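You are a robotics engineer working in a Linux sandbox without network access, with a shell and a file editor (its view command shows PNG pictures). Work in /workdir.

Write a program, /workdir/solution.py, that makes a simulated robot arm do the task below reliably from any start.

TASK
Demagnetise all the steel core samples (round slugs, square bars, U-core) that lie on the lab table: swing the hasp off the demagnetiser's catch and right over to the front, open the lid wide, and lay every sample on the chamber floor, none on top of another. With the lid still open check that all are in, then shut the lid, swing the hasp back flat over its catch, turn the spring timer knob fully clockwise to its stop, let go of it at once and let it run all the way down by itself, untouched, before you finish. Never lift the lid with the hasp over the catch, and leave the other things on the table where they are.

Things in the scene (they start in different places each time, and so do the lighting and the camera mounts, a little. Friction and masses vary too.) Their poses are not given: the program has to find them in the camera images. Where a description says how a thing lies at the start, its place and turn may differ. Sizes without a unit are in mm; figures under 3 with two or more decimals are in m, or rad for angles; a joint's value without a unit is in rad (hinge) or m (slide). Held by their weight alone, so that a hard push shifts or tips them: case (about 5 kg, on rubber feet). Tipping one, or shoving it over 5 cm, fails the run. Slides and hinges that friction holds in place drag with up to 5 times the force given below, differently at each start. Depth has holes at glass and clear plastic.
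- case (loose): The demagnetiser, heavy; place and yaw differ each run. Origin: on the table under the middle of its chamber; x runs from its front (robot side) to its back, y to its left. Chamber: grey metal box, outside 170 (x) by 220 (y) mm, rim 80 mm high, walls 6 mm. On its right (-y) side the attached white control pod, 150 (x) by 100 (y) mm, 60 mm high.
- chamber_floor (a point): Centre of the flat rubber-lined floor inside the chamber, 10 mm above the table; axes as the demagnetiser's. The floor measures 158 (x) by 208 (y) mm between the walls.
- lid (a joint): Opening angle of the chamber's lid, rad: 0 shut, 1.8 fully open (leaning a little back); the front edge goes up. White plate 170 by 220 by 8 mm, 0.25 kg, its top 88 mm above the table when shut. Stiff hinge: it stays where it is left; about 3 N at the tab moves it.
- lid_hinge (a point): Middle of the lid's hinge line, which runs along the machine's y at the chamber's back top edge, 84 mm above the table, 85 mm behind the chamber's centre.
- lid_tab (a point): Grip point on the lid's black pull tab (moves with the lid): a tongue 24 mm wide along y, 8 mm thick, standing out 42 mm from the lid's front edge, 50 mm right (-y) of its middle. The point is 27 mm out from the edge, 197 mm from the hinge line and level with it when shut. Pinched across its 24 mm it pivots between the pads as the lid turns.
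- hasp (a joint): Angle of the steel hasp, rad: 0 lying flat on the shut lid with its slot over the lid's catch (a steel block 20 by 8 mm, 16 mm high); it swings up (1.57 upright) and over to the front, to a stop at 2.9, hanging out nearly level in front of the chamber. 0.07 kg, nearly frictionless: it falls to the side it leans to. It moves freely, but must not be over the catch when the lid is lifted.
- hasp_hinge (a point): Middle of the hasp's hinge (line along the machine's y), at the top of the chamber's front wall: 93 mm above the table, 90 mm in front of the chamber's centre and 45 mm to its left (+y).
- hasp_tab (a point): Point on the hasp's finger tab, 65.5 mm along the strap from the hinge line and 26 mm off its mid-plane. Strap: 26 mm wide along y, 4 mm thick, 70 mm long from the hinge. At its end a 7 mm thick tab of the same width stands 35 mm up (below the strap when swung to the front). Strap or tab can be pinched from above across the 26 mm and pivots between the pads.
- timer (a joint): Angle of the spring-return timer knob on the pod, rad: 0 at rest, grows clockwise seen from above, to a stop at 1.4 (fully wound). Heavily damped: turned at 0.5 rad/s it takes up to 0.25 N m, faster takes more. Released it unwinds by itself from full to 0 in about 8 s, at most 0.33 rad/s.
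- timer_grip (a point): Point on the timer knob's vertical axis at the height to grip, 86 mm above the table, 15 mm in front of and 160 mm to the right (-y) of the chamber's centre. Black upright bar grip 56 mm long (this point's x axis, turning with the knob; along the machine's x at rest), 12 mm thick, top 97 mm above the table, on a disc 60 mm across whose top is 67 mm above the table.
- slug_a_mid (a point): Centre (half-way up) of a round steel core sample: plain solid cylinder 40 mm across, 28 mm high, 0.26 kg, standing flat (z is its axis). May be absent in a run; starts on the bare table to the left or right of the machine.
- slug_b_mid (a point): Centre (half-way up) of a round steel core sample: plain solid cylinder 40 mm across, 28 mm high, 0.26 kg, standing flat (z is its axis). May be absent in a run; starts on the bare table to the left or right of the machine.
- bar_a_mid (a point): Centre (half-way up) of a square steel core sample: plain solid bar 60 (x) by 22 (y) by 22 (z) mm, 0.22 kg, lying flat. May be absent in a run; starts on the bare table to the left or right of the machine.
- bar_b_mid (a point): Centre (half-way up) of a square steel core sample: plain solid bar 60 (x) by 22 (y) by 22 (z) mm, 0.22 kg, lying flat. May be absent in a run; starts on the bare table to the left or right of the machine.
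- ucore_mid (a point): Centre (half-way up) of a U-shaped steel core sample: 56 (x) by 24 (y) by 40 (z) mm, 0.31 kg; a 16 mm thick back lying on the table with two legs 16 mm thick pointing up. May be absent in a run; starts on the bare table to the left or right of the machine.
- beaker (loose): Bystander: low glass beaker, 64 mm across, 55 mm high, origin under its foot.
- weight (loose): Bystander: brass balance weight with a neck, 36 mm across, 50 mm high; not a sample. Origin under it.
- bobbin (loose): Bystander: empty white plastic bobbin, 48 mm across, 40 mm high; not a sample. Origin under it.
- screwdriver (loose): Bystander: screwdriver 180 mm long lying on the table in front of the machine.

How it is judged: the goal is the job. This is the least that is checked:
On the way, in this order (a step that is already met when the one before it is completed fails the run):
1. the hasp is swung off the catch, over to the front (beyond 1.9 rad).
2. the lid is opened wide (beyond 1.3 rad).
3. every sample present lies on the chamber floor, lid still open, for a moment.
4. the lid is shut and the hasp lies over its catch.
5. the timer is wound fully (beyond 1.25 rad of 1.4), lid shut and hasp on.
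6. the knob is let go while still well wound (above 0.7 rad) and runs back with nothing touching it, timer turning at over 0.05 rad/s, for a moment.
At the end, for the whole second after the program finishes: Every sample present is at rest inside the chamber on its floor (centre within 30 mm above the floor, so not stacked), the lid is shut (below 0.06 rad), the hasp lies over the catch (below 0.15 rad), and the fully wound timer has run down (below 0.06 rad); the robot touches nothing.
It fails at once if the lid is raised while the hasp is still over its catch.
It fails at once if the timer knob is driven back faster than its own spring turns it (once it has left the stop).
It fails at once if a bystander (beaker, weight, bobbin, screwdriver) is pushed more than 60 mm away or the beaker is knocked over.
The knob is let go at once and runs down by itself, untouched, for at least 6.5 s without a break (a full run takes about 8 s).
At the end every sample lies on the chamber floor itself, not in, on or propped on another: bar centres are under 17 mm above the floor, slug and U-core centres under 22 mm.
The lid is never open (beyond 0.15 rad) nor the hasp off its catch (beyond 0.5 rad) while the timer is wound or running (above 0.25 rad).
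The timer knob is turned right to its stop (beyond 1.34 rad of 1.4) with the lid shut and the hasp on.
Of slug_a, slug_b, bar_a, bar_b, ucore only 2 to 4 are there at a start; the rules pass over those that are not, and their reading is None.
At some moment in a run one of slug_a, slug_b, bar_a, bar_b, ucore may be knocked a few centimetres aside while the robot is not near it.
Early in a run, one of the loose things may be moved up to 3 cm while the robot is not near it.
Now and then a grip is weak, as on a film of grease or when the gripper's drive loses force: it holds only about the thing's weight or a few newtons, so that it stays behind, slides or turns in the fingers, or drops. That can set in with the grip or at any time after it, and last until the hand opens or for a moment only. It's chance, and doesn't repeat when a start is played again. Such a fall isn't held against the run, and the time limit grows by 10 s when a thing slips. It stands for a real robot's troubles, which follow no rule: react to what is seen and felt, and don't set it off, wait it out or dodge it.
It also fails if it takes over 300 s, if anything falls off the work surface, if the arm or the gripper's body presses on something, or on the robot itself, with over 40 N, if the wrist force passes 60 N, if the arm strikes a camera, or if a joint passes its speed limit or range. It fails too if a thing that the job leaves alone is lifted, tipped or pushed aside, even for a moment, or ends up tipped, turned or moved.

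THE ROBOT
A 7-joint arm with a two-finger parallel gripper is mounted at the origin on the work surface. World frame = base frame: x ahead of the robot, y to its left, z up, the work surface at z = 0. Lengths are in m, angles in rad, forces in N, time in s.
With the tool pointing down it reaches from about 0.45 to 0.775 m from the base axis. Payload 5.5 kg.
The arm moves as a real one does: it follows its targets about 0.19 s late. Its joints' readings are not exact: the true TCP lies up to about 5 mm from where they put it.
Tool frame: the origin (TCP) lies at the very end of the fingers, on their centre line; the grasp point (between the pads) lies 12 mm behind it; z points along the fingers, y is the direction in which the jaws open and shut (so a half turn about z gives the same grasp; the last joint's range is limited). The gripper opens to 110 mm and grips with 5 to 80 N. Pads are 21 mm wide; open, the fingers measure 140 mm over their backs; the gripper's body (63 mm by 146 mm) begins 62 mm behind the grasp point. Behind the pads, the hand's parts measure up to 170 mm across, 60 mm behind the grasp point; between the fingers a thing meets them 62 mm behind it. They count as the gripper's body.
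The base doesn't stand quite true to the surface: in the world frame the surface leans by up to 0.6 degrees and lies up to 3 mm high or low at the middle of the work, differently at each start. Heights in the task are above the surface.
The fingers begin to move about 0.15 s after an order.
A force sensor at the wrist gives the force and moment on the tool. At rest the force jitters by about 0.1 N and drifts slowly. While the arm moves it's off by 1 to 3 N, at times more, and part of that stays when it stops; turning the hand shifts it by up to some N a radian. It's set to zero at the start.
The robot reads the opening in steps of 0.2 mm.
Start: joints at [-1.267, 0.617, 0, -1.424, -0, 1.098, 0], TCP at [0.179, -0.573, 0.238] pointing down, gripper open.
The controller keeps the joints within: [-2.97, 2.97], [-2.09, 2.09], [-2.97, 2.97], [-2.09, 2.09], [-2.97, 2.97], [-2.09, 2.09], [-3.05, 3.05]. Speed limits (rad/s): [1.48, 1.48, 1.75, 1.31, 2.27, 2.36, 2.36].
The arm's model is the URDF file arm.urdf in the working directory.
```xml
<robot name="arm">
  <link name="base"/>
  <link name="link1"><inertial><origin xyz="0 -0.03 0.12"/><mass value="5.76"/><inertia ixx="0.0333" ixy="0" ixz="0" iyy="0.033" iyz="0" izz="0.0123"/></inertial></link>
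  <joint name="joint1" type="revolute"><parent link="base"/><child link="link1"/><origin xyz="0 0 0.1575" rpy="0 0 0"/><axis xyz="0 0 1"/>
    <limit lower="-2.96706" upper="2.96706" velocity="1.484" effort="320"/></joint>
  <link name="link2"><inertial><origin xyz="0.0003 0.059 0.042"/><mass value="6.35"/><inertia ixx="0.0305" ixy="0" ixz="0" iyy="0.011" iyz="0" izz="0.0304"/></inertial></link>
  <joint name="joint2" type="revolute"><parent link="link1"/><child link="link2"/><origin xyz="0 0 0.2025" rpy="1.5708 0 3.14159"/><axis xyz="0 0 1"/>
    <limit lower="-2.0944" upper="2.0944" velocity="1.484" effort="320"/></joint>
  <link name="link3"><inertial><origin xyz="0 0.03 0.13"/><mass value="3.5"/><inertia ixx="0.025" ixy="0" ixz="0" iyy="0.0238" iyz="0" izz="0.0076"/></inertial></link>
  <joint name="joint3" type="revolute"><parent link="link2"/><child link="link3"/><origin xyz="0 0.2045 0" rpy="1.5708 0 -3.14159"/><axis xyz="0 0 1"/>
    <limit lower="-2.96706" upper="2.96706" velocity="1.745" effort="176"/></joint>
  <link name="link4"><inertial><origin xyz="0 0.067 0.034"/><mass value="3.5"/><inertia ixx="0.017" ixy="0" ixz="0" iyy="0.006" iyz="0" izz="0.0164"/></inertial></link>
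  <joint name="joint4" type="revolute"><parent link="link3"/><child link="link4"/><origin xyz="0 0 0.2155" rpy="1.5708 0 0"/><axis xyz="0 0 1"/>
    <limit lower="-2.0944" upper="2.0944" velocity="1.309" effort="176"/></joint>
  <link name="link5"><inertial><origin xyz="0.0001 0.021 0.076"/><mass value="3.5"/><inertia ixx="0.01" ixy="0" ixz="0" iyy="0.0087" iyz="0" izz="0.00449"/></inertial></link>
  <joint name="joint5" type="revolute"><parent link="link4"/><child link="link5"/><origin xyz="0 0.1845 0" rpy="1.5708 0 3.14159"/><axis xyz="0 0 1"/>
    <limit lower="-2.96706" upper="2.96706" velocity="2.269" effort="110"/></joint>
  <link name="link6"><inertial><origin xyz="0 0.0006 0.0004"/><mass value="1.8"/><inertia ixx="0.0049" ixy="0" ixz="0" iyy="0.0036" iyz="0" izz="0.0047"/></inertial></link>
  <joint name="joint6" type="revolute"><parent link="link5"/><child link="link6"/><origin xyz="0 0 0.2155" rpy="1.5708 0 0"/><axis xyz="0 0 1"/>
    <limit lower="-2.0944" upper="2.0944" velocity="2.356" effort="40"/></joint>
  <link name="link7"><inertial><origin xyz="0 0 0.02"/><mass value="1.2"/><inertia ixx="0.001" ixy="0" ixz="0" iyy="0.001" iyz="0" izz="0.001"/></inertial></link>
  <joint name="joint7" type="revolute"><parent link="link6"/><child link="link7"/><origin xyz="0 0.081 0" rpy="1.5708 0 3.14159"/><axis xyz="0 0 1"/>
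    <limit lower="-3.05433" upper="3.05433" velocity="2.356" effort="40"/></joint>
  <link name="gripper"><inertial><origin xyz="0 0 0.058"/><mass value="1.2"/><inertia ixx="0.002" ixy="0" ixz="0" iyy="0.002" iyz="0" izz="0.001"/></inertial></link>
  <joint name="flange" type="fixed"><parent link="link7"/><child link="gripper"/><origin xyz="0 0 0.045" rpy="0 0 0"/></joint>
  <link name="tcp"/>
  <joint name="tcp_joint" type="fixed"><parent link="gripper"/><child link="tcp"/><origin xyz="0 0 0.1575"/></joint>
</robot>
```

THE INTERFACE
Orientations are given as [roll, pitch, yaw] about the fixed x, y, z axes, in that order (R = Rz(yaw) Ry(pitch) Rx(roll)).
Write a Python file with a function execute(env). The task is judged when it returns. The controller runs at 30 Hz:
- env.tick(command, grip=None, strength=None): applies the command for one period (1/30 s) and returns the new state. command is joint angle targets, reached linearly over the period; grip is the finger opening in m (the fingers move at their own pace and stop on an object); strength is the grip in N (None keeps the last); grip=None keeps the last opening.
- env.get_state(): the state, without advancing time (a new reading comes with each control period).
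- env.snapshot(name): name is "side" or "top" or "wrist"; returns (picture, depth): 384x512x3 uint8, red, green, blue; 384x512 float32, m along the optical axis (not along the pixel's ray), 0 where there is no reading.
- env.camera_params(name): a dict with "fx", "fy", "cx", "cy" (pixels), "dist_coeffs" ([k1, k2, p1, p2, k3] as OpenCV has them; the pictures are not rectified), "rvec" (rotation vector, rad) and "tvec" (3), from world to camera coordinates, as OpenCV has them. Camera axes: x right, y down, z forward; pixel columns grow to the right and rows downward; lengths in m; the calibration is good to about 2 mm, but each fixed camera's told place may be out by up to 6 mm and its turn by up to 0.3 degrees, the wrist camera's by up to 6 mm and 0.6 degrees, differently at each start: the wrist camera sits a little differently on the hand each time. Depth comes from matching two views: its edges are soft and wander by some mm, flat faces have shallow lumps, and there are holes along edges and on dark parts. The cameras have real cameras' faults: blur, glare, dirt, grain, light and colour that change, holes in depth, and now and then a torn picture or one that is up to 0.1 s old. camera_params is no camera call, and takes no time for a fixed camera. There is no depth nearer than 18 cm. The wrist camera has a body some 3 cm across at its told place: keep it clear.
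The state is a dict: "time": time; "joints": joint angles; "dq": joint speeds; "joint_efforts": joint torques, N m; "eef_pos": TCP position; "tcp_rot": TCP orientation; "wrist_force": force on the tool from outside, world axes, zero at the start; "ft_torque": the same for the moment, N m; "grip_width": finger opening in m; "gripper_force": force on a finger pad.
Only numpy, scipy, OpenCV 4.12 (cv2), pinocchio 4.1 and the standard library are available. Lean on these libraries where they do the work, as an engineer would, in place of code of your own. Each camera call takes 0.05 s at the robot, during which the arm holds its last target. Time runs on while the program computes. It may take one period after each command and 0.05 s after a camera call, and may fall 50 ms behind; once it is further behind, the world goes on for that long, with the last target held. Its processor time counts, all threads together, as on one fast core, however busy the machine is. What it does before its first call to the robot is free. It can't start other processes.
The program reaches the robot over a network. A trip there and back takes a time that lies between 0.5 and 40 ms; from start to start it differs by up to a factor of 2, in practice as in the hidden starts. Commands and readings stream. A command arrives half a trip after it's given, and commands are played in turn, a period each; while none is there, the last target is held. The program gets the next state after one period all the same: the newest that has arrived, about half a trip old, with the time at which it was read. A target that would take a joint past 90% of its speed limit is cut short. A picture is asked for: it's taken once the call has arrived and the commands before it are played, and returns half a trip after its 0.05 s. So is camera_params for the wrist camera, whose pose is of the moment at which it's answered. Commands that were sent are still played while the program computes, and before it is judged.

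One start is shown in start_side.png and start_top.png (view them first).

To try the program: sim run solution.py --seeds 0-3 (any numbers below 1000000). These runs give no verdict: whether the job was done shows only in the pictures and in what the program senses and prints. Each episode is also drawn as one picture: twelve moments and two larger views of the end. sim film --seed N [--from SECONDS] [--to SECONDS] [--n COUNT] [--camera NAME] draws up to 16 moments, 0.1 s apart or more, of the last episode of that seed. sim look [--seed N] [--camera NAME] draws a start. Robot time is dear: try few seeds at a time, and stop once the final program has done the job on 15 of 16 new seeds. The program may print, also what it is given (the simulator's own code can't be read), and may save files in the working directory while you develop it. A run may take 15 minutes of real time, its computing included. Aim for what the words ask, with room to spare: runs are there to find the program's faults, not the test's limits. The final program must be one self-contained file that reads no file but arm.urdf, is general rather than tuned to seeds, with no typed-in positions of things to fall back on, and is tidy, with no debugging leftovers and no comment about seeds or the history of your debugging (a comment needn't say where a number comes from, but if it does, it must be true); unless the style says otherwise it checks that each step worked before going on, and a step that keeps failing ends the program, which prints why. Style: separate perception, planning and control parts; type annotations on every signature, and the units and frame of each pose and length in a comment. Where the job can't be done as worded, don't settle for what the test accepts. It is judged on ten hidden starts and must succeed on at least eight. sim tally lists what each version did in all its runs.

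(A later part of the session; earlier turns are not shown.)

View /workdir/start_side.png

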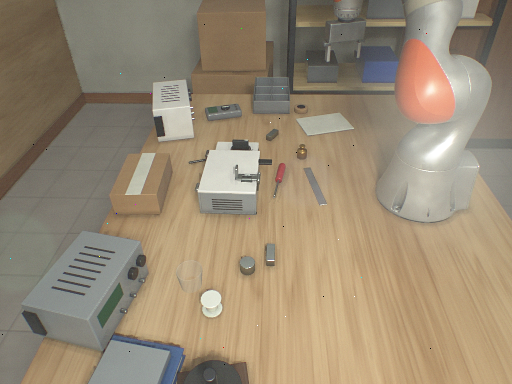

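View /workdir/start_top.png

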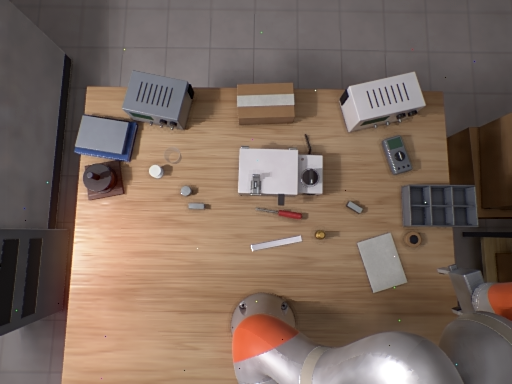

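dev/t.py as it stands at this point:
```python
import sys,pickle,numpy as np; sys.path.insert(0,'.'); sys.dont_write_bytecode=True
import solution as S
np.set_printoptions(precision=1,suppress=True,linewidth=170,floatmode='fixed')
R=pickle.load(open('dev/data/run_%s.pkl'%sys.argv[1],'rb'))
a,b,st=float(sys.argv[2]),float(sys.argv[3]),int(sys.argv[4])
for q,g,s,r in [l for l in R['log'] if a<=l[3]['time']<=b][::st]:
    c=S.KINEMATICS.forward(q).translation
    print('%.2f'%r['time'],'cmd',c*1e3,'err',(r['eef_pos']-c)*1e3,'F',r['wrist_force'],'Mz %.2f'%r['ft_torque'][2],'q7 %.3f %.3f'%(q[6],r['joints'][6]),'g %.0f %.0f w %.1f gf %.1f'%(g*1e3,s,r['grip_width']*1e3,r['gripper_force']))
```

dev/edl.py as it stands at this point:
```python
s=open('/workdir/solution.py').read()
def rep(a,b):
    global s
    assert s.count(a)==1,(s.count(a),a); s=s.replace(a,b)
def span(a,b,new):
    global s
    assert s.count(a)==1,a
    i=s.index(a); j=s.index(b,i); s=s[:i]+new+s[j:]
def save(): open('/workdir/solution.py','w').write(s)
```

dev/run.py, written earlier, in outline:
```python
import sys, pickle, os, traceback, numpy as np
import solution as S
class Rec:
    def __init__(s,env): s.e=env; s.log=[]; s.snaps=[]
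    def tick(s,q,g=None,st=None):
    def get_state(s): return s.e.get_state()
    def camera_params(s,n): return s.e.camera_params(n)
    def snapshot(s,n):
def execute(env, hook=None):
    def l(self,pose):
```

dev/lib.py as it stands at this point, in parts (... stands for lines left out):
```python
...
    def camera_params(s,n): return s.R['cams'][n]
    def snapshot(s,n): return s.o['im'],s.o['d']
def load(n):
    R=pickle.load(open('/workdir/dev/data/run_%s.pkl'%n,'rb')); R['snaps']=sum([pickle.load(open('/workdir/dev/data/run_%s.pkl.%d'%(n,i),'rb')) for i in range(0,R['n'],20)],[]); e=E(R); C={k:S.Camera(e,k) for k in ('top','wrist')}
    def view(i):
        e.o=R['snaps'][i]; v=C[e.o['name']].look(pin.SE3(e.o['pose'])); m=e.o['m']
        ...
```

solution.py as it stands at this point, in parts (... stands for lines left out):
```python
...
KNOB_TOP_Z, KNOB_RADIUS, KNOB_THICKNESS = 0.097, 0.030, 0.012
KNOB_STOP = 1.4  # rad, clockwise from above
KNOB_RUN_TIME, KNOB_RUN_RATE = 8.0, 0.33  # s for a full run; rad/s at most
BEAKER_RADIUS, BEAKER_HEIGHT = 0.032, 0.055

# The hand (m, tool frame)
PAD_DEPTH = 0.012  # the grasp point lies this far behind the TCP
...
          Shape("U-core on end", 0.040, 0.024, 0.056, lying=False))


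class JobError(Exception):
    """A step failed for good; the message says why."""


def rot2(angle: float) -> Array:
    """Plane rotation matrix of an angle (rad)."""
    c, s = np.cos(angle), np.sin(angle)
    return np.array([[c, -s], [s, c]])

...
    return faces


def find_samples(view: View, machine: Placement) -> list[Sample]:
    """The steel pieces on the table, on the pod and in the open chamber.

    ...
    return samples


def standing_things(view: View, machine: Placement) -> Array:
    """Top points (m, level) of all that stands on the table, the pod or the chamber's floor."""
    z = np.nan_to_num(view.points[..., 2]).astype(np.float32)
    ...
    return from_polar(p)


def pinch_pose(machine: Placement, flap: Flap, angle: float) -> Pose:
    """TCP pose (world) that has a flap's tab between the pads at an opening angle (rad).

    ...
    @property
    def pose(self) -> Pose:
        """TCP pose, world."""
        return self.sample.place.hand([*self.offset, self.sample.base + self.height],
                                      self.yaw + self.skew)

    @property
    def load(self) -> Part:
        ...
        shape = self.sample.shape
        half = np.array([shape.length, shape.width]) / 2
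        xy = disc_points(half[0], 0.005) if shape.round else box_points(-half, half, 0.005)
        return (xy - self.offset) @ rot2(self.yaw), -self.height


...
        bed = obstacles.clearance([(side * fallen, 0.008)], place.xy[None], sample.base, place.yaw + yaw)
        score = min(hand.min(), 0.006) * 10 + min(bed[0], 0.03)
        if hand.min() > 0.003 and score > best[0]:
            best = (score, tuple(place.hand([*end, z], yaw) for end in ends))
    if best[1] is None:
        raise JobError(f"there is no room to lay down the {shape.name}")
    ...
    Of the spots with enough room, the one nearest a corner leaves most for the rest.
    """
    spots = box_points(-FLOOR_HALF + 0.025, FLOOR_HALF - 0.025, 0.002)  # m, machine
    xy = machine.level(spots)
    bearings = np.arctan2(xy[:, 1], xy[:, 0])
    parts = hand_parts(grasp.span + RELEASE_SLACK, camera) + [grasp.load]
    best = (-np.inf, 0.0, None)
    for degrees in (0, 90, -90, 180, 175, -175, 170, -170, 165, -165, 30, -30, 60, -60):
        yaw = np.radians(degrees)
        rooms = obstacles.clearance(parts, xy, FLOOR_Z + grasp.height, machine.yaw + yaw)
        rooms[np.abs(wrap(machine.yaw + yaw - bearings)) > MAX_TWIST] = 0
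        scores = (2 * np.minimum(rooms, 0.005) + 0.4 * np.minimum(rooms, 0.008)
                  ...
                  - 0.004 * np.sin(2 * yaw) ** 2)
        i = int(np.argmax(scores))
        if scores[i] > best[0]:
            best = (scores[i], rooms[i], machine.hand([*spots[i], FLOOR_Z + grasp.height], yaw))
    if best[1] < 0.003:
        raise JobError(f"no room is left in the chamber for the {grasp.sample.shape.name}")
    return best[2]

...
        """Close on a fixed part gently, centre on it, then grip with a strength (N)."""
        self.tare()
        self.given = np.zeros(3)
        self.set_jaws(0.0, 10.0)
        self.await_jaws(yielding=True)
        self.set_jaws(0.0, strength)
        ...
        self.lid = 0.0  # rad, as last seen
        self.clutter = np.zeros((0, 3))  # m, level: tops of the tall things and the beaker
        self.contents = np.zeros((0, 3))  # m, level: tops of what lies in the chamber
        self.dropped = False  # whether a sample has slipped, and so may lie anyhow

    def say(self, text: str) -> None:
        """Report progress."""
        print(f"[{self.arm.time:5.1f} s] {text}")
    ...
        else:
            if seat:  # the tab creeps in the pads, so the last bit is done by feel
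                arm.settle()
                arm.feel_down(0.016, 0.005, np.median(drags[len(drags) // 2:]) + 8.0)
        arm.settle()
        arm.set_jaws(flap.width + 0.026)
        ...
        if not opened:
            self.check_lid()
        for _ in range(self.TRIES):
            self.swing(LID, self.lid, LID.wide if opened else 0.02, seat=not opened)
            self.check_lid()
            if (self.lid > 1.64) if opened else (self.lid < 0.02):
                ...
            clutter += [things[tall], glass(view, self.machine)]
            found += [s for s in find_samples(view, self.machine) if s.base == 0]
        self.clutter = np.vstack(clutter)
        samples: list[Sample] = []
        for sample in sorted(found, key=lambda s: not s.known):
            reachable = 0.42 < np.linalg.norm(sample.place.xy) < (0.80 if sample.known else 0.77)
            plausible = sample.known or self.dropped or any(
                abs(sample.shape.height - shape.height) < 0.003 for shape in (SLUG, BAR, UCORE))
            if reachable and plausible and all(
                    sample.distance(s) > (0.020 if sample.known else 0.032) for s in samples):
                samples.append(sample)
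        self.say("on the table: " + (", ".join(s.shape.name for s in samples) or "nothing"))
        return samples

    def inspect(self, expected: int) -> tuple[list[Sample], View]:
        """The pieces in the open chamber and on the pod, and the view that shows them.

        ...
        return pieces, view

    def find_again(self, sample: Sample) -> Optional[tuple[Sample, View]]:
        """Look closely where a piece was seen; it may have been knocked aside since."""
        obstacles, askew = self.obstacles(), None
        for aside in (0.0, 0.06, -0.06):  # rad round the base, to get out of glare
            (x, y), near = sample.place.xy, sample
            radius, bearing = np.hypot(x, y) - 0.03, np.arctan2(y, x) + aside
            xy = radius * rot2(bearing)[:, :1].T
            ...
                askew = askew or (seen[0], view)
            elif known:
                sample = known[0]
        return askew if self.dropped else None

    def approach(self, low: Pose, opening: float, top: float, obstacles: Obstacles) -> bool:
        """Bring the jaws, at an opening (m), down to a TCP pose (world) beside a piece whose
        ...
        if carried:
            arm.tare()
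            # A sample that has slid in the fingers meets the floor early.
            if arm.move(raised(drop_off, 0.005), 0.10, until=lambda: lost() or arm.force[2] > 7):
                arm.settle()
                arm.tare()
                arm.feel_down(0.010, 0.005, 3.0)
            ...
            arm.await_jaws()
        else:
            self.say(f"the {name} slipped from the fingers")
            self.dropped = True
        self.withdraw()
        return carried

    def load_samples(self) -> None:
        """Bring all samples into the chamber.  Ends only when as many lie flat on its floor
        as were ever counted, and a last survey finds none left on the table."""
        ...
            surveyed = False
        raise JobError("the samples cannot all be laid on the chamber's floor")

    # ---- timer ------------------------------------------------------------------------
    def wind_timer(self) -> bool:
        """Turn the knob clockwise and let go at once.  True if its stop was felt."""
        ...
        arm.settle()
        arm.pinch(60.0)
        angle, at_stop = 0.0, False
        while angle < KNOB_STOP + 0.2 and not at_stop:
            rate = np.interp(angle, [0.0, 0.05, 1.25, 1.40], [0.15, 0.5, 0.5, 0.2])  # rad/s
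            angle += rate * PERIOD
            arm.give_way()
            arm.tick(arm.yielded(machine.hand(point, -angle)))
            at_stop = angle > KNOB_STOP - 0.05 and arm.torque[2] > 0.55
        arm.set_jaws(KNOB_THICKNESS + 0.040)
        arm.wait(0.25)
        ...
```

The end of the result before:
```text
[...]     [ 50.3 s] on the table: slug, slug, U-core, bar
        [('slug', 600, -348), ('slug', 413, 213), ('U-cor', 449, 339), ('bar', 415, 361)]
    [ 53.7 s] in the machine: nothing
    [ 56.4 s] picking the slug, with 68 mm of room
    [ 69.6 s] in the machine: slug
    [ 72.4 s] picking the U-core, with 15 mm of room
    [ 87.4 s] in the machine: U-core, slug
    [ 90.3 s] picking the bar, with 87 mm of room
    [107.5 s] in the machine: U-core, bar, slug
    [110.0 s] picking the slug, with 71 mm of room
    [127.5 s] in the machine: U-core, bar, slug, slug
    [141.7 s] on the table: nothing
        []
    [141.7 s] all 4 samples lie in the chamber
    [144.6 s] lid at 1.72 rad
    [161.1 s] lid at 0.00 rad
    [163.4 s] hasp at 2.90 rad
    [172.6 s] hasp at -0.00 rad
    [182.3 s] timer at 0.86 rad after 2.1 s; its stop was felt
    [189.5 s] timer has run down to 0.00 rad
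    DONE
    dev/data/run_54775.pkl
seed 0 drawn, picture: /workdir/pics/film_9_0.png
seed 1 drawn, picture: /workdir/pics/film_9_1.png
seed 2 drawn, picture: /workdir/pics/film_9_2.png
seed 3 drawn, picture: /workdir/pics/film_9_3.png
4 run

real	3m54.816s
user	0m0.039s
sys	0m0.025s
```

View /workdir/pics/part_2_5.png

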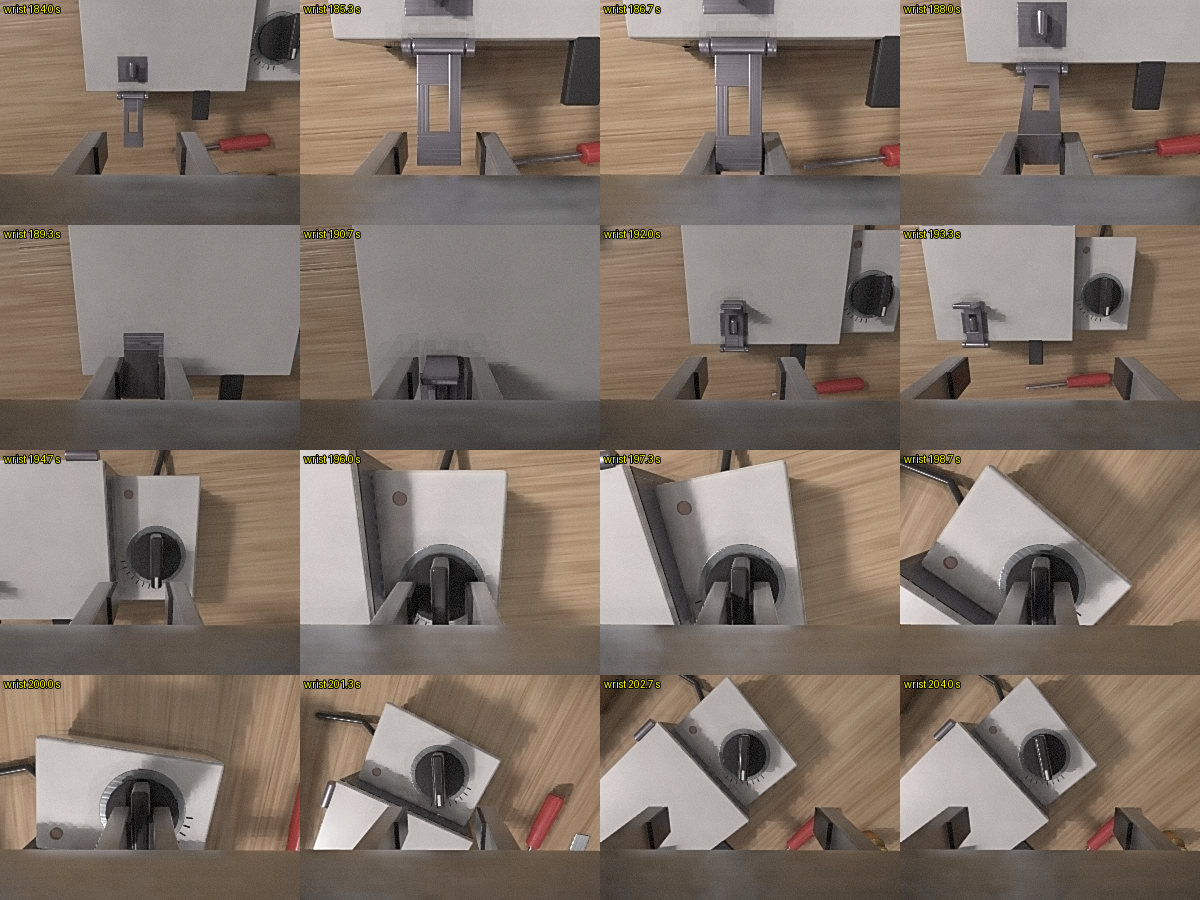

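```bash
cd /workdir; cat > dev/a5.py <<'EOF'
from lib import *
for n in sys.argv[1:]:
    R=pickle.load(open('dev/data/run_%s.pkl'%n,'rb')); L=R['log']
    t=np.array([l[3]['time'] for l in L]); F=np.array([l[3]['wrist_force'] for l in L]); st=np.array([l[2] for l in L]); g=np.array([l[1] for l in L]); gf=np.array([l[3]['gripper_force'] for l in L]); w=np.array([l[3]['grip_width'] for l in L]);P=np.array([l[3]['eef_pos'] for l in L])
    seg=np.flatnonzero(np.diff(np.r_[0,g==0,0].astype(int))).reshape(-1,2); print(n)
    for a,b in seg:
        f=F[a:b]-F[a]; k=np.argmax(np.linalg.norm(f,axis=1)); c=a+min(25,b-a-1)
        print('  t %.1f-%.1f S=%d'%(t[a],t[b-1],st[b-1]),'maxF',f[k].round(1),'at %.1f'%t[a+k],'Fx %.1f %.1f'%(f[:,0].min(),f[:,0].max()),'w %.1f-%.1f'%(w[c:b].min()*1e3,w[c:b].max()*1e3),'gf min %.0f'%gf[c:b].min(),'release F %.1f'%np.linalg.norm(F[b+8:b+35]-F[b+35],axis=1).max())
EOF
python3 dev/a5.py 37558 52026 24593 54775; python3 dev/t.py 54775 176 181.2 4;  python3 dev/t.py 54775 154 158.5 4
```

```text
37558
  t 17.8-22.6 S=14 maxF [-3.6  2.9  6.7] at 21.4 Fx -5.1 5.3 w 25.9-25.9 gf min 14 release F 2.9
  t 27.0-32.9 S=70 maxF [-11.5  -1.2   6.4] at 31.6 Fx -12.2 4.0 w 22.9-23.4 gf min 70 release F 2.1
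  t 62.9-68.8 S=20 maxF [-2.9  1.  11.9] at 68.8 Fx -2.9 1.5 w 39.6-39.6 gf min 20 release F 3.0
  t 79.5-86.1 S=20 maxF [-5.9 -1.5 12.7] at 86.1 Fx -5.9 0.6 w 21.9-21.9 gf min 20 release F 2.9
  t 96.8-104.6 S=20 maxF [ 5.3 -4.9 11.6] at 104.6 Fx -0.8 10.2 w 39.6-39.6 gf min 20 release F 2.8
  t 117.2-124.4 S=20 maxF [ 8.5 -2.1 -3.9] at 122.5 Fx -0.5 8.6 w 23.9-23.9 gf min 20 release F 3.5
  t 155.8-165.3 S=70 maxF [-11.5   3.3  20. ] at 165.1 Fx -11.6 10.5 w 23.2-23.4 gf min 70 release F 3.5
  t 173.9-178.8 S=14 maxF [ 1.2 20.5  0.8] at 174.1 Fx -4.0 1.6 w 25.9-25.9 gf min 14 release F 3.1
  t 184.2-188.3 S=60 maxF [ 1.7 -1.6  2.3] at 187.8 Fx -0.2 1.9 w 11.7-11.7 gf min 60 release F 2.0
52026
  t 18.1-22.9 S=14 maxF [-4.6  1.7  4.7] at 21.7 Fx -5.1 4.0 w 25.9-25.9 gf min 14 release F 3.2
  t 27.2-33.2 S=70 maxF [-8.9 -6.2  4.1] at 31.7 Fx -9.0 4.0 w 23.2-23.4 gf min 70 release F 2.1
  t 60.7-69.2 S=20 maxF [-9.5 -2.4 13. ] at 69.2 Fx -9.5 1.3 w 39.6-39.6 gf min 20 release F 3.4
  t 84.8-91.0 S=20 maxF [-0.5 -1.7 13.3] at 91.0 Fx -0.7 4.0 w 21.9-21.9 gf min 20 release F 3.0
  t 100.6-108.4 S=20 maxF [-9.5 -1.7 10.4] at 108.4 Fx -9.5 0.9 w 39.6-39.6 gf min 20 release F 2.6
  t 121.3-130.0 S=20 maxF [-7.3 -4.9 11.1] at 130.0 Fx -7.3 4.7 w 23.9-23.9 gf min 20 release F 2.3
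  t 161.1-170.6 S=70 maxF [-14.1  -1.7  22.1] at 170.3 Fx -14.1 9.2 w 23.2-23.4 gf min 70 release F 2.6
  t 179.1-183.9 S=14 maxF [-0.9 11.2  0. ] at 179.3 Fx -3.4 1.1 w 25.9-25.9 gf min 14 release F 3.0
  t 189.3-193.4 S=60 maxF [-1.1 -4.3  1. ] at 192.2 Fx -2.0 0.6 w 11.7-11.7 gf min 60 release F 2.3
24593
  t 17.6-22.4 S=14 maxF [-5.8  1.5  5.4] at 21.2 Fx -6.0 4.9 w 25.9-25.9 gf min 14 release F 3.2
  t 26.8-32.7 S=70 maxF [-12.8  -0.3   3.4] at 30.9 Fx -12.8 4.3 w 22.9-23.4 gf min 70 release F 2.2
  t 60.0-65.9 S=20 maxF [-3.2 -0.8 10.6] at 65.9 Fx -3.2 0.9 w 39.6-39.6 gf min 20 release F 3.2
  t 77.2-83.0 S=20 maxF [-3.9 -0.6 13.7] at 83.0 Fx -3.9 1.1 w 56.0-56.0 gf min 20 release F 2.6
  t 92.5-100.5 S=20 maxF [-5.5 -1.6  9.2] at 100.5 Fx -5.5 1.0 w 21.9-21.9 gf min 20 release F 2.8
  t 112.1-118.7 S=20 maxF [-4.3 -2.1 11. ] at 118.7 Fx -4.3 1.7 w 22.4-22.4 gf min 19 release F 3.5
  t 144.2-153.6 S=70 maxF [ 1.6 -0.2 16.7] at 147.3 Fx -10.5 11.2 w 23.2-23.4 gf min 70 release F 3.2
  t 162.4-167.2 S=14 maxF [-1.3  5.9 -0.8] at 162.6 Fx -2.7 1.9 w 25.9-25.9 gf min 14 release F 3.7
  t 172.7-176.8 S=60 maxF [ 2.3  0.3 -0.7] at 176.6 Fx -0.2 2.3 w 11.7-11.7 gf min 60 release F 2.4
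54775
  t 18.3-23.2 S=14 maxF [-4.6  2.1  4.6] at 22.0 Fx -5.6 4.5 w 25.9-25.9 gf min 14 release F 3.1
  t 27.5-33.5 S=70 maxF [-10.4  -2.8   6.8] at 32.5 Fx -11.6 4.7 w 22.9-23.4 gf min 70 release F 2.1
  t 60.8-66.8 S=20 maxF [-3.7  0.3 10.9] at 66.8 Fx -3.7 1.8 w 39.6-39.6 gf min 20 release F 3.3
  t 78.3-84.6 S=20 maxF [-4.  -0.3  9.9] at 84.6 Fx -4.0 0.5 w 57.5-57.5 gf min 20 release F 2.4
  t 94.1-102.0 S=20 maxF [-2.4 -1.3 10.4] at 102.0 Fx -2.4 3.0 w 21.9-21.9 gf min 20 release F 2.5
  t 114.2-122.0 S=20 maxF [-3.  -2.1 11. ] at 122.0 Fx -3.0 1.3 w 39.6-39.6 gf min 20 release F 3.1
  t 147.6-157.1 S=70 maxF [-0.1  1.8 16.8] at 150.8 Fx -10.5 11.4 w 23.2-23.4 gf min 70 release F 3.1
  t 165.7-170.5 S=14 maxF [ 0.   8.  -0.6] at 165.9 Fx -3.2 1.8 w 25.9-25.9 gf min 14 release F 2.5
  t 176.0-180.1 S=60 maxF [-0.6 20.9  4.2] at 176.2 Fx -0.9 0.9 w 11.7-11.7 gf min 60 release F 2.0
176.03 cmd [ 567.5 -184.4   76.4] err [-0.0  0.0  0.1] F [-0.9  0.0 -0.1] Mz -0.00 q7 -0.356 -0.356 g 0 10 w 36.1 gf 0.0
176.16 cmd [ 567.5 -184.4   76.4] err [0.0 0.0 0.0] F [-0.9 -0.1 -0.1] Mz 0.00 q7 -0.356 -0.356 g 0 10 w 31.1 gf 0.0
176.29 cmd [ 567.5 -184.1   76.5] err [-0.0  0.4 -0.1] F [-1.7  8.2  2.8] Mz 0.04 q7 -0.355 -0.356 g 0 10 w 12.0 gf 10.0
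176.43 cmd [ 567.5 -183.9   76.5] err [ 0.0  0.3 -0.1] F [-1.3  6.7  1.5] Mz 0.03 q7 -0.355 -0.355 g 0 60 w 11.7 gf 60.0
176.56 cmd [ 567.5 -183.8   76.5] err [ 0.0  0.2 -0.1] F [-0.6  4.8 -0.7] Mz 0.03 q7 -0.355 -0.355 g 0 60 w 11.7 gf 60.0
176.69 cmd [ 567.5 -183.7   76.5] err [-0.0  0.2 -0.1] F [-0.3  3.4 -1.6] Mz 0.03 q7 -0.355 -0.355 g 0 60 w 11.7 gf 60.0
176.82 cmd [ 567.5 -183.7   76.5] err [-0.0  0.2 -0.1] F [-0.5  2.6 -1.6] Mz 0.03 q7 -0.343 -0.355 g 0 60 w 11.7 gf 60.0
176.96 cmd [ 567.5 -183.7   76.5] err [-0.0  0.2 -0.1] F [-0.3  2.2 -1.3] Mz 0.08 q7 -0.301 -0.346 g 0 60 w 11.7 gf 60.0
177.09 cmd [ 567.5 -183.7   76.5] err [-0.0  0.2 -0.0] F [-0.4  1.9 -1.1] Mz 0.13 q7 -0.234 -0.314 g 0 60 w 11.7 gf 60.0
177.22 cmd [ 567.5 -183.7   76.5] err [ 0.0  0.2 -0.0] F [-0.7  1.8 -1.2] Mz 0.17 q7 -0.167 -0.260 g 0 60 w 11.7 gf 60.0
177.36 cmd [ 567.5 -183.7   76.5] err [-0.0  0.2 -0.1] F [-0.6  2.0 -0.9] Mz 0.18 q7 -0.101 -0.196 g 0 60 w 11.7 gf 60.0
177.49 cmd [ 567.5 -183.7   76.5] err [-0.0  0.1 -0.0] F [-0.2  1.9 -1.4] Mz 0.19 q7 -0.034 -0.130 g 0 60 w 11.7 gf 60.0
177.62 cmd [ 567.5 -183.7   76.5] err [-0.0  0.1 -0.0] F [-0.8  1.7 -0.7] Mz 0.19 q7 0.033 -0.064 g 0 60 w 11.7 gf 60.0
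177.76 cmd [ 567.5 -183.7   76.5] err [-0.0  0.1 -0.1] F [-0.6  1.2 -1.2] Mz 0.19 q7 0.099 0.003 g 0 60 w 11.7 gf 60.0
177.89 cmd [ 567.5 -183.7   76.5] err [-0.0  0.1 -0.0] F [-0.4  1.2 -1.4] Mz 0.19 q7 0.166 0.069 g 0 60 w 11.7 gf 60.0
178.03 cmd [ 567.5 -183.7   76.5] err [-0.0  0.1 -0.1] F [-0.3  1.0 -1.2] Mz 0.21 q7 0.233 0.136 g 0 60 w 11.7 gf 60.0
178.16 cmd [ 567.5 -183.7   76.5] err [-0.0  0.1 -0.0] F [-0.7  0.6 -1.1] Mz 0.20 q7 0.299 0.203 g 0 60 w 11.7 gf 60.0
178.29 cmd [ 567.5 -183.7   76.5] err [-0.0  0.1 -0.0] F [-0.1  0.8 -1.6] Mz 0.20 q7 0.366 0.269 g 0 60 w 11.7 gf 60.0
178.43 cmd [ 567.5 -183.7   76.5] err [-0.0  0.1 -0.0] F [-0.3  0.6 -1.1] Mz 0.21 q7 0.433 0.336 g 0 60 w 11.7 gf 60.0
178.56 cmd [ 567.5 -183.7   76.5] err [-0.0  0.0 -0.0] F [-0.4  0.5 -1.1] Mz 0.22 q7 0.499 0.403 g 0 60 w 11.7 gf 60.0
178.69 cmd [ 567.5 -183.7   76.5] err [-0.0  0.0 -0.0] F [-0.5  0.3 -1.0] Mz 0.22 q7 0.566 0.469 g 0 60 w 11.7 gf 60.0
178.82 cmd [ 567.5 -183.7   76.5] err [-0.1  0.0 -0.0] F [-0.7  0.5 -0.9] Mz 0.22 q7 0.633 0.536 g 0 60 w 11.7 gf 60.0
178.96 cmd [ 567.5 -183.7   76.5] err [-0.1  0.0 -0.0] F [-0.8  0.4 -0.7] Mz 0.23 q7 0.699 0.603 g 0 60 w 11.7 gf 60.0
179.09 cmd [ 567.5 -183.7   76.5] err [-0.1  0.0 -0.1] F [-0.7 -0.3 -0.6] Mz 0.23 q7 0.766 0.669 g 0 60 w 11.7 gf 60.0
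179.22 cmd [ 567.5 -183.7   76.5] err [-0.1  0.0 -0.0] F [-0.8  0.1 -0.5] Mz 0.23 q7 0.833 0.736 g 0 60 w 11.7 gf 60.0
179.36 cmd [ 567.5 -183.7   76.5] err [-0.1  0.0 -0.0] F [-1.3 -0.3 -0.8] Mz 0.24 q7 0.899 0.803 g 0 60 w 11.7 gf 60.0
179.49 cmd [ 567.5 -183.7   76.5] err [-0.1  0.0 -0.1] F [-1.1 -0.6 -0.8] Mz 0.24 q7 0.959 0.869 g 0 60 w 11.7 gf 60.0
179.62 cmd [ 567.5 -183.7   76.5] err [-0.1  0.0 -0.1] F [-0.9 -0.4 -0.7] Mz 0.22 q7 1.004 0.931 g 0 60 w 11.7 gf 60.0
179.76 cmd [ 567.5 -183.7   76.5] err [-0.1  0.0 -0.0] F [-1.3 -0.5 -0.4] Mz 0.20 q7 1.038 0.981 g 0 60 w 11.7 gf 60.0
179.89 cmd [ 567.5 -183.7   76.5] err [-0.1  0.0 -0.1] F [-1.0 -0.8 -0.3] Mz 0.17 q7 1.065 1.020 g 0 60 w 11.7 gf 60.0
180.03 cmd [ 567.5 -183.7   76.5] err [-0.1 -0.0 -0.1] F [-0.9 -0.5 -0.5] Mz 0.23 q7 1.092 1.051 g 0 60 w 11.7 gf 60.0
180.16 cmd [ 567.5 -183.7   76.5] err [-0.1 -0.0 -0.0] F [-1.3 -0.7 -0.5] Mz 0.74 q7 1.112 1.079 g 52 60 w 11.7 gf 60.2
180.29 cmd [ 567.5 -183.7   76.5] err [-0.1 -0.0 -0.1] F [-1.5 -1.0 -0.2] Mz 1.06 q7 1.112 1.101 g 52 60 w 11.7 gf 60.6
180.43 cmd [ 567.5 -183.7   77.0] err [ 0.0  0.0 -0.5] F [ 0.2  0.1 -0.1] Mz -0.00 q7 1.112 1.109 g 52 60 w 44.8 gf 0.0
180.56 cmd [ 567.5 -183.7   89.0] err [ -0.1   0.0 -11.7] F [ 0.1  0.0 -1.4] Mz -0.00 q7 1.112 1.111 g 52 60 w 51.5 gf 0.0
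180.69 cmd [ 567.5 -183.7  109.2] err [ -0.1   0.0 -24.0] F [ 0.7 -0.0 -1.7] Mz -0.01 q7 1.113 1.112 g 52 60 w 52.0 gf 0.0
180.82 cmd [ 567.5 -183.7  124.3] err [  0.1  -0.0 -23.1] F [ 0.5 -0.4  0.0] Mz -0.00 q7 1.113 1.112 g 52 60 w 52.0 gf 0.0
180.96 cmd [ 567.0 -183.4  127.7] err [  0.7  -0.4 -10.9] F [ 0.2 -0.3  1.9] Mz 0.00 q7 1.100 1.113 g 52 60 w 52.0 gf 0.0
181.09 cmd [ 563.5 -181.0  137.3] err [  3.7  -2.5 -12.2] F [ 0.4 -0.4 -0.1] Mz -0.02 q7 1.004 1.101 g 52 60 w 52.0 gf 0.0
154.03 cmd [460.0 -76.0  74.7] err [-0.2 -0.0  1.0] F [-7.3 -0.2  7.6] Mz 0.01 q7 -0.211 -0.211 g 0 70 w 23.2 gf 70.0
154.16 cmd [460.0 -76.0  74.0] err [-0.2 -0.0  1.0] F [-7.6 -0.1  7.7] Mz -0.01 q7 -0.211 -0.211 g 0 70 w 23.2 gf 70.0
154.29 cmd [460.0 -76.0  73.3] err [-0.2 -0.0  1.0] F [-7.9 -0.1  7.8] Mz -0.02 q7 -0.211 -0.211 g 0 70 w 23.2 gf 70.0
154.43 cmd [460.0 -76.0  72.7] err [-0.3 -0.0  1.0] F [-8.1 -0.2  7.6] Mz 0.00 q7 -0.211 -0.211 g 0 70 w 23.2 gf 70.0
154.56 cmd [460.0 -76.0  72.0] err [-0.3 -0.0  1.0] F [-8.2 -0.1  7.8] Mz 0.00 q7 -0.211 -0.211 g 0 70 w 23.2 gf 70.0
154.69 cmd [460.0 -76.0  71.3] err [-0.3 -0.0  1.0] F [-8.5  0.0  7.5] Mz -0.01 q7 -0.211 -0.211 g 0 70 w 23.2 gf 70.0
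154.82 cmd [460.0 -76.0  70.7] err [-0.3 -0.0  1.0] F [-8.9 -0.0  7.8] Mz -0.00 q7 -0.211 -0.211 g 0 70 w 23.2 gf 70.0
154.96 cmd [460.0 -76.0  70.0] err [-0.4 -0.0  1.0] F [-8.9 -0.0  7.9] Mz -0.00 q7 -0.211 -0.211 g 0 70 w 23.2 gf 70.0
155.09 cmd [460.0 -76.0  69.3] err [-0.4 -0.0  1.0] F [-9.2 -0.1  7.6] Mz -0.01 q7 -0.211 -0.211 g 0 70 w 23.2 gf 70.0
155.22 cmd [460.0 -76.0  68.7] err [-0.4 -0.0  1.0] F [-9.5 -0.2  7.6] Mz -0.01 q7 -0.211 -0.211 g 0 70 w 23.2 gf 70.0
155.36 cmd [460.0 -76.0  68.0] err [-0.4 -0.0  1.0] F [-9.3 -0.1  7.6] Mz -0.00 q7 -0.211 -0.211 g 0 70 w 23.2 gf 70.0
155.49 cmd [460.0 -76.0  67.3] err [-0.4 -0.0  1.0] F [-9.3  0.1  7.1] Mz -0.01 q7 -0.211 -0.211 g 0 70 w 23.2 gf 70.0
155.62 cmd [460.0 -76.0  66.7] err [-0.4 -0.0  1.0] F [-9.6 -0.0  7.4] Mz -0.00 q7 -0.211 -0.211 g 0 70 w 23.2 gf 70.0
155.76 cmd [460.0 -76.0  66.0] err [-0.4 -0.0  1.0] F [-9.6  0.2  7.3] Mz -0.00 q7 -0.212 -0.211 g 0 70 w 23.2 gf 70.0
155.89 cmd [460.0 -76.0  65.3] err [-0.4 -0.0  1.0] F [-9.7 -0.1  7.4] Mz 0.00 q7 -0.212 -0.211 g 0 70 w 23.2 gf 70.0
156.03 cmd [460.0 -76.0  64.7] err [-0.4 -0.0  0.9] F [-9.7  0.0  7.4] Mz -0.00 q7 -0.212 -0.212 g 0 70 w 23.2 gf 70.0
156.16 cmd [460.0 -76.0  64.0] err [-0.5 -0.0  0.9] F [-9.7 -0.2  7.7] Mz 0.00 q7 -0.212 -0.212 g 0 70 w 23.2 gf 70.0
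156.29 cmd [460.0 -76.0  63.3] err [-0.5 -0.0  0.9] F [-9.6 -0.0  7.3] Mz 0.00 q7 -0.212 -0.212 g 0 70 w 23.2 gf 70.0
156.43 cmd [460.0 -76.0  62.7] err [-0.5  0.0  0.9] F [-9.3  0.1  7.2] Mz -0.01 q7 -0.212 -0.212 g 0 70 w 23.2 gf 70.0
156.56 cmd [460.0 -76.0  62.0] err [-0.4 -0.0  1.0] F [-9.6  0.2  7.3] Mz -0.00 q7 -0.212 -0.212 g 0 70 w 23.2 gf 70.0
156.69 cmd [460.0 -76.0  61.7] err [-0.4 -0.0  0.6] F [-9.4  0.2  7.3] Mz -0.00 q7 -0.212 -0.212 g 0 70 w 23.2 gf 70.0
156.82 cmd [460.0 -76.0  61.7] err [-0.4 -0.0  0.2] F [-9.3  0.2  7.3] Mz -0.00 q7 -0.212 -0.212 g 0 70 w 23.2 gf 70.0
156.96 cmd [460.0 -76.0  61.7] err [-0.4  0.0  0.0] F [-10.0   0.2   9.5] Mz -0.00 q7 -0.212 -0.212 g 0 70 w 23.2 gf 70.0
157.09 cmd [460.0 -76.0  61.7] err [-0.4  0.0  0.0] F [-10.2   0.2  10.2] Mz 0.00 q7 -0.212 -0.212 g 50 70 w 23.2 gf 70.0
157.22 cmd [460.0 -76.0  61.7] err [-0.4  0.0  0.0] F [-10.3   0.3  10.4] Mz -0.00 q7 -0.212 -0.212 g 50 70 w 23.2 gf 70.0
157.36 cmd [460.0 -76.0  61.7] err [-0.0  0.0  0.0] F [-1.0  0.1 -0.1] Mz -0.00 q7 -0.212 -0.212 g 50 70 w 46.8 gf 0.0
157.49 cmd [460.0 -76.0  64.0] err [ 0.1  0.0 -2.3] F [-1.0  0.1 -0.2] Mz -0.00 q7 -0.212 -0.212 g 50 70 w 49.8 gf 0.0
157.62 cmd [459.7 -76.1  81.1] err [  0.2   0.1 -17.3] F [-1.3  0.5 -1.8] Mz 0.00 q7 -0.211 -0.212 g 50 70 w 50.0 gf 0.0
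157.76 cmd [459.3 -76.2 106.2] err [  0.4   0.2 -30.8] F [-1.1  0.4 -1.2] Mz -0.00 q7 -0.210 -0.211 g 50 70 w 50.0 gf 0.0
157.89 cmd [458.9 -76.3 126.4] err [  0.7   0.1 -30.2] F [-1.0  0.0 -0.9] Mz -0.00 q7 -0.210 -0.210 g 50 70 w 50.0 gf 0.0
158.03 cmd [458.8 -76.3 132.2] err [  0.6   0.0 -15.6] F [-1.4 -0.3  0.8] Mz 0.00 q7 -0.209 -0.210 g 50 70 w 50.0 gf 0.0
158.16 cmd [458.9 -76.3 145.8] err [  0.3  -0.0 -17.5] F [-1.2 -0.0 -0.5] Mz 0.01 q7 -0.209 -0.210 g 50 70 w 50.0 gf 0.0
158.29 cmd [458.9 -76.3 175.2] err [  0.0   0.0 -34.5] F [-0.5 -0.0 -1.3] Mz 0.00 q7 -0.208 -0.209 g 50 70 w 50.0 gf 0.0
158.43 cmd [458.9 -76.3 214.8] err [  0.2  -0.0 -50.6] F [-0.5  0.2 -2.2] Mz 0.00 q7 -0.207 -0.208 g 50 70 w 50.0 gf 0.0
```

```bash
cd /workdir; cat > dev/ed5.py <<'EOF'
from edl import *
rep('''class JobError(Exception):
    """A step failed for good; the message says why."""
''','''class JobError(Exception):
    """A step failed for good; the message says why."""


class NoRoom(JobError):
    """What lies in the chamber leaves no spot for the next sample."""
''')
rep('raise JobError(f"no room is left','raise NoRoom(f"no room is left')
rep("BEAKER_RADIUS, BEAKER_HEIGHT = 0.032, 0.055\n","BEAKER_RADIUS, BEAKER_HEIGHT, BOBBIN_HEIGHT = 0.032, 0.055, 0.040\n")
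span('def find_samples(','def standing_things(','''def recognise(face: Array, machine: Placement, table: Table) -> Optional[Sample]:
    """The sample whose top a face (m, level) is.  A face of a sample's size that matches no
    resting pose comes back as not known; anything else as None."""
    if len(face) < 25:
        return None
    middle, yaw, length, width = outline(face[:, :2])
    base = float(ground_height(np.array([*middle, 0.0]), machine))
    low, top = np.percentile(face[:, 2], [25, 75])
    height, flat = float(top) - base, top - low < 0.0028
    if base == 0 and flat and abs(height - BOBBIN_HEIGHT) < 0.003 and width > 0.031:
        return None  # the bobbin: no sample has so wide a flat top at its height
    misfits = [max(abs(length - s.length) / 0.008, abs(width - s.width) / 0.007,
                   abs(height - s.height) / 0.003, 2.0 * (flat == (s is TIPPED_SLUG)))
               for s in SHAPES]
    place = Placement(middle, yaw, table)
    if min(misfits) < 1:
        return Sample(SHAPES[int(np.argmin(misfits))], place, base)
    if 0.020 < length < 0.070 and 0.014 < width < 0.046 and 0.018 < height < 0.085:
        return Sample(Shape("piece lying askew", length, width, height), place, base, known=False)
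    return None


def split_pair(face: Array, machine: Placement, table: Table) -> list[Sample]:
    """The two touching samples that a face (m, level) falls into when cut by height or in
    half along some line; none if no cut gives two samples."""
    if not 0.055 < outline(face[:, :2])[2] < 0.13:
        return []
    cuts = [face[:, 2] - np.percentile(face[:, 2], [10, 90]).mean()]
    for angle in np.radians(np.arange(0, 180, 10)):
        across = face[:, :2] @ rot2(angle)[:, 0]
        cuts.append(across - np.median(across))
    for cut in cuts:
        pair = [recognise(face[side * cut > 0.0015], machine, table) for side in (1, -1)]
        if all(s is not None and s.known for s in pair) and pair[0].distance(pair[1]) > 0.02:
            return pair
    return []


def find_samples(view: View, machine: Placement) -> list[Sample]:
    """The steel pieces on the table, on the pod and in the open chamber."""
    samples = []
    for face in join_legs(grey_faces(view, ground_height(view.points, machine))):
        sample = recognise(face, machine, view.table)
        pair = [] if sample and sample.known else split_pair(face, machine, view.table)
        samples += pair or ([sample] if sample else [])
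    return samples


''')
rep('''def pinch_pose(''','''def leaned(pose: Pose) -> Pose:
    """A low, downward TCP pose (world), tilted as far as needed to keep the wrist in reach."""
    radius, bearing = to_polar(pose)[:2]
    tilt = (np.clip(radius, 0.44, 0.785) - radius) / WRIST_LENGTH
    return Pose(pin.exp3(tilt * np.array([-np.sin(bearing), np.cos(bearing), 0.0])) @ pose.rotation,
                pose.translation)


def pinch_pose(''')
rep('''        return self.sample.place.hand([*self.offset, self.sample.base + self.height],
                                      self.yaw + self.skew)
''','''        return leaned(self.sample.place.hand([*self.offset, self.sample.base + self.height],
                                             self.yaw + self.skew))

    @property
    def set_down_height(self) -> float:
        """TCP above the floor (m) with the sample on it; the least, if its pose was not known."""
        return self.height if self.sample.known else 0.008
''')
rep("(xy - self.offset) @ rot2(self.yaw), -self.height","(xy - self.offset) @ rot2(self.yaw), -self.set_down_height")
rep("obstacles.clearance(parts, xy, FLOOR_Z + grasp.height, machine.yaw + yaw)","obstacles.clearance(parts, xy, z, machine.yaw + yaw)")
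rep("machine.hand([*spots[i], FLOOR_Z + grasp.height], yaw)","machine.hand([*spots[i], z], yaw)")
rep("    xy = machine.level(spots)\n","    xy, z = machine.level(spots), FLOOR_Z + grasp.set_down_height\n")
rep("tuple(place.hand([*end, z], yaw) for end in ends)","tuple(leaned(place.hand([*end, z], yaw)) for end in ends)")
rep("self.set_jaws(0.0, 10.0)","self.set_jaws(0.0, 7.0)")
rep("arm.feel_down(0.016, 0.005, np.median","arm.feel_down(0.026, 0.006, np.median")
rep("LID.wide if opened else 0.02","LID.wide if opened else 0.01")
span('''        samples: list[Sample] = []
        for sample in sorted''','    def inspect(','''        samples: list[Sample] = []
        for sample in sorted(found, key=lambda s: not s.known):
            reachable = 0.40 < np.linalg.norm(sample.place.xy) < (0.81 if sample.known else 0.77)
            if reachable and all(sample.distance(s) > (0.020 if sample.known else 0.032)
                                 for s in samples):
                samples.append(sample)
        self.say("on the table: " + (", ".join(s.shape.name for s in samples) or "nothing"))
        return samples

''')
rep('''        """Look closely where a piece was seen; it may have been knocked aside since."""''','''        """Look closely where a piece was seen; it may have been knocked aside since.

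        One in no resting pose counts only after a slip, and not where it already lay before.
        """''')
rep('''        return askew if self.dropped else None
''','''        if askew and self.dropped and all(askew[0].distance(s) > 0.035 for s in self.strangers):
            return askew
        return None
''')
rep('''        self.dropped = False  # whether a sample has slipped, and so may lie anyhow
''','''        self.dropped = False  # whether a sample has slipped, and so may lie anyhow
        self.strangers: list[Sample] = []  # grey things that lay about before any was touched
''')
rep('''            if arm.move(raised(drop_off, 0.005), 0.10, until=lambda: lost() or arm.force[2] > 7):
''','''            if arm.move(raised(drop_off, 0.005), 0.10 if sample.known else 0.03,
                        until=lambda: lost() or arm.force[2] > 7):
''')
rep('''            self.dropped = True
        self.withdraw()''','''            self.dropped = True
            arm.set_jaws(held + RELEASE_SLACK)
            arm.settle()
        self.withdraw()''')
span('    def load_samples(','    # ---- timer ---','''    def handle(self, sample: Sample, view: View, pieces: list[Sample], chamber: View) -> bool:
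        """Take a sample shown in a view one step nearer to lying in the chamber, which holds
        the pieces shown in the chamber view.  True if it was laid there."""
        if not sample.shape.lying:
            self.topple(sample, view)
            return False
        try:
            return self.transfer(sample, view)
        except NoRoom:  # one has fallen into the middle: move that into a corner first
            others = [s for s in pieces if s is not sample and s.base == FLOOR_Z]
            if not others:
                raise
            self.transfer(min(others, key=lambda s: np.linalg.norm(s.place.xy - self.machine.xy)),
                          chamber)
            return False

    def load_samples(self) -> None:
        """Bring all samples into the chamber.  Ends only when a last survey finds none left
        on the table, and as many then lie flat on the chamber's floor as were ever counted."""
        found, surveyed = self.survey(), True
        self.strangers = [s for s in found if not s.known]
        total = len(found) - len(self.strangers)
        # A stranger of a sample's height may be one, half lost in glare.
        waiting = [s for s in found if min(abs(s.shape.height - shape.height) for shape in SHAPES) < 0.003]
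        pieces, view = self.inspect(0)
        for _ in range(self.LOADING_STEPS):
            astray = [s for s in pieces if not (s.laid and s.base == FLOOR_Z)]
            laid = len(pieces) - len(astray)
            if astray:
                seen = max(astray, key=lambda s: s.base + s.shape.height), view
            elif waiting:
                waiting.sort(key=lambda s: (s.known, np.linalg.norm(s.place.xy)))
                sample = waiting.pop()
                seen = self.find_again(sample)
                if seen is None:
                    total -= sample.known and not self.dropped
                    continue
            elif not surveyed:
                waiting = [s for s in self.survey()
                           if s.known or all(s.distance(other) > 0.035 for other in self.strangers)]
                total, surveyed = max(total, laid + sum(s.known for s in waiting)), True
                if not waiting:
                    pieces, view = self.inspect(total)
                continue
            elif laid >= max(total, 1):
                self.say(f"all {laid} samples lie in the chamber")
                return
            else:
                raise JobError(f"only {laid} of {total} samples are in, and no other is to be seen")
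            arrived = self.handle(*seen, pieces, view)
            pieces, view = self.inspect(laid + arrived)
            surveyed = False
        raise JobError("the samples cannot all be laid on the chamber's floor")

''')
rep('''        while angle < KNOB_STOP + 0.2 and not at_stop:
''','''        while angle < KNOB_STOP + 0.2 and not at_stop:
            prised = arm.width - KNOB_THICKNESS  # m: grows as the knob lags behind the hand
            if prised > 0.008:
                self.say("the timer knob slipped in the fingers")
                break
''')
rep("at_stop = angle > KNOB_STOP - 0.05 and arm.torque[2] > 0.55","at_stop = angle > KNOB_STOP and prised < 0.001 and arm.torque[2] > 0.55")
save()
EOF
python3 dev/ed5.py; cat > dev/inj.py <<'EOF'
import sys; sys.path.insert(0,'/workdir/dev'); sys.dont_write_bytecode=True
import run as RUN, numpy as np, json
S=RUN.S
def execute(env):
    plans=json.load(open('/workdir/dev/inject.json'))
    key=str(int(abs(env.camera_params('top')['tvec'][0])*1e7%1e5))
    events=[list(e) for e in plans.get(key,plans['*'])]
    def hook(job,r):
        tick=r.tick; st=dict(n=0,w=0,armed=True,t0=None)
        def t(q,g=None,s=None):
            a=job.arm
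            if g>0: st['armed']=True; st['t0']=None; st['n']=0
            elif st['t0'] is None: st['t0']=a.time
            if events and g==0 and st['armed'] and s==events[0][0] and a.state['gripper_force']>s*.8:
                p=job.machine.local(a.pose.translation); 
                if eval(events[0][1],dict(x=p[0],y=p[1],z=p[2],t=a.time-st['t0'],abs=abs)):
                    print('   INJECT',events.pop(0),'t=%.1f'%a.time,p.round(3)); st.update(n=14,w=a.width+.012,armed=False)
            if st['n']>0: st['n']-=1; g=st['w']
            return tick(q,g,s)
        r.tick=t
    RUN.execute(env,hook)
EOF
cat > dev/inject.json <<'EOF'
{"*":[[14,"t>2.2"],[70,"z>0.2"],[20,"t>0.7"],[20,"abs(y)<0.17 and z>0.1"],[20,"abs(y)<0.125 and z>0.1"],[70,"z<0.2"],[14,"t>2"],[60,"t>2.2"]],
"24593":[[20,"y<0 and y>-0.19 and z>0.1"],[20,"y>0 and y<0.075 and z>0.1"],[20,"y<0 and y>-0.06 and z>0.1"]]}
EOF
sim run dev/inj.py --seeds 6,2
```

```text
seed 6: ran (80.17 s, 2.37 s of it while the program computed)
  peaks (forces smoothed over 0.04 s; joint_speed as a share of its limit): {'wrist_N': 46.11, 'joint_speed': 0.63}
  printed:
    machine [ 0.585 -0.095] -0.05
    [  7.8 s] camera mount corrected by 1.8 mm, views agree to 0.2 mm
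    [ 14.6 s] camera height corrected by -5.4 mm
    [ 16.4 s] hasp at 0.00 rad
       INJECT [14, 't>2.2'] t=20.7 [-0.056  0.045  0.147]
    [ 20.9 s] the hasp slipped from the fingers
    [ 23.3 s] hasp at 0.00 rad
    [ 32.4 s] hasp at 2.89 rad
       INJECT [70, 'z>0.2'] t=37.7 [-0.064 -0.05   0.202]
    [ 37.9 s] the lid slipped from the fingers
    [ 42.0 s] lid at 0.78 rad
    [ 52.2 s] lid at 1.73 rad
    [ 65.7 s] on the table: bar, bar, bar, slug, piece lying askew
        [('bar', 347, -584), ('bar', 318, -584), ('bar', 516, -376), ('slug', 477, 309), ('piece', 325, -276, 32, 21, 33)]
    [ 69.4 s] in the machine: nothing
    [ 72.8 s] picking the bar, with 6 mm of room
       INJECT [20, 't>0.7'] t=78.6 [-0.226 -0.496  0.016]
    /workdir/solution.py", line 1064, in run
        self.load_samples()
        ~~~~~~~~~~~~~~~~~^^
      File "/workdir/solution.py", line 1449, in load_samples
        arrived = self.handle(*seen, pieces, view)
      File "/workdir/solution.py", line 1407, in handle
        return self.transfer(sample, view)
               ~~~~~~~~~~~~~^^^^^^^^^^^^^^
      File "/workdir/solution.py", line 1377, in transfer
        carried = not lost() and all(arm.move(pose, 0.22, until=lost) for pose in route)
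                                 ~~~^^^^^^^^^^^^^^^^^^^^^^^^^^^^^^^^^^^^^^^^^^^^^^^^^^^^
      File "/workdir/solution.py", line 1377, in <genexpr>
        carried = not lost() and all(arm.move(pose, 0.22, until=lost) for pose in route)
                                     ~~~~~~~~^^^^^^^^^^^^^^^^^^^^^^^^
      File "/workdir/solution.py", line 980, in move
        raise JobError("the hand ran into something")
    solution.JobError: the hand ran into something
    
    dev/data/run_14428.pkl
seed 2: ran (63.18 s, 2.23 s of it while the program computed)
  peaks (forces smoothed over 0.04 s; joint_speed as a share of its limit): {'wrist_N': 43.46, 'joint_speed': 0.62}
  printed:
    machine [0.565 0.055] -0.16
    [  8.0 s] camera mount corrected by 4.4 mm, views agree to 0.0 mm
    [ 13.6 s] camera height corrected by 1.8 mm
    [ 15.4 s] hasp at 0.01 rad
    [ 24.4 s] hasp at 2.89 rad
    [ 35.6 s] lid at 1.72 rad
    [ 49.2 s] on the table: slug, bar, U-core, bar, bar, bar
        [('slug', 547, 333), ('bar', 434, 209), ('U-cor', 516, -298), ('bar', 421, -267), ('bar', 347, -583), ('bar', 317, -584)]
    [ 52.9 s] in the machine: nothing
    [ 56.6 s] picking the bar, with 13 mm of room
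    /workdir/solution.py", line 1064, in run
        self.load_samples()
        ~~~~~~~~~~~~~~~~~^^
      File "/workdir/solution.py", line 1449, in load_samples
        arrived = self.handle(*seen, pieces, view)
      File "/workdir/solution.py", line 1407, in handle
        return self.transfer(sample, view)
               ~~~~~~~~~~~~~^^^^^^^^^^^^^^
      File "/workdir/solution.py", line 1377, in transfer
        carried = not lost() and all(arm.move(pose, 0.22, until=lost) for pose in route)
                                 ~~~^^^^^^^^^^^^^^^^^^^^^^^^^^^^^^^^^^^^^^^^^^^^^^^^^^^^
      File "/workdir/solution.py", line 1377, in <genexpr>
        carried = not lost() and all(arm.move(pose, 0.22, until=lost) for pose in route)
                                     ~~~~~~~~^^^^^^^^^^^^^^^^^^^^^^^^
      File "/workdir/solution.py", line 980, in move
        raise JobError("the hand ran into something")
    solution.JobError: the hand ran into something
    
    dev/data/run_24593.pkl
seed 2 drawn, picture: /workdir/pics/film_11_2.png
seed 6 drawn, picture: /workdir/pics/film_11_6.png
2 run
```

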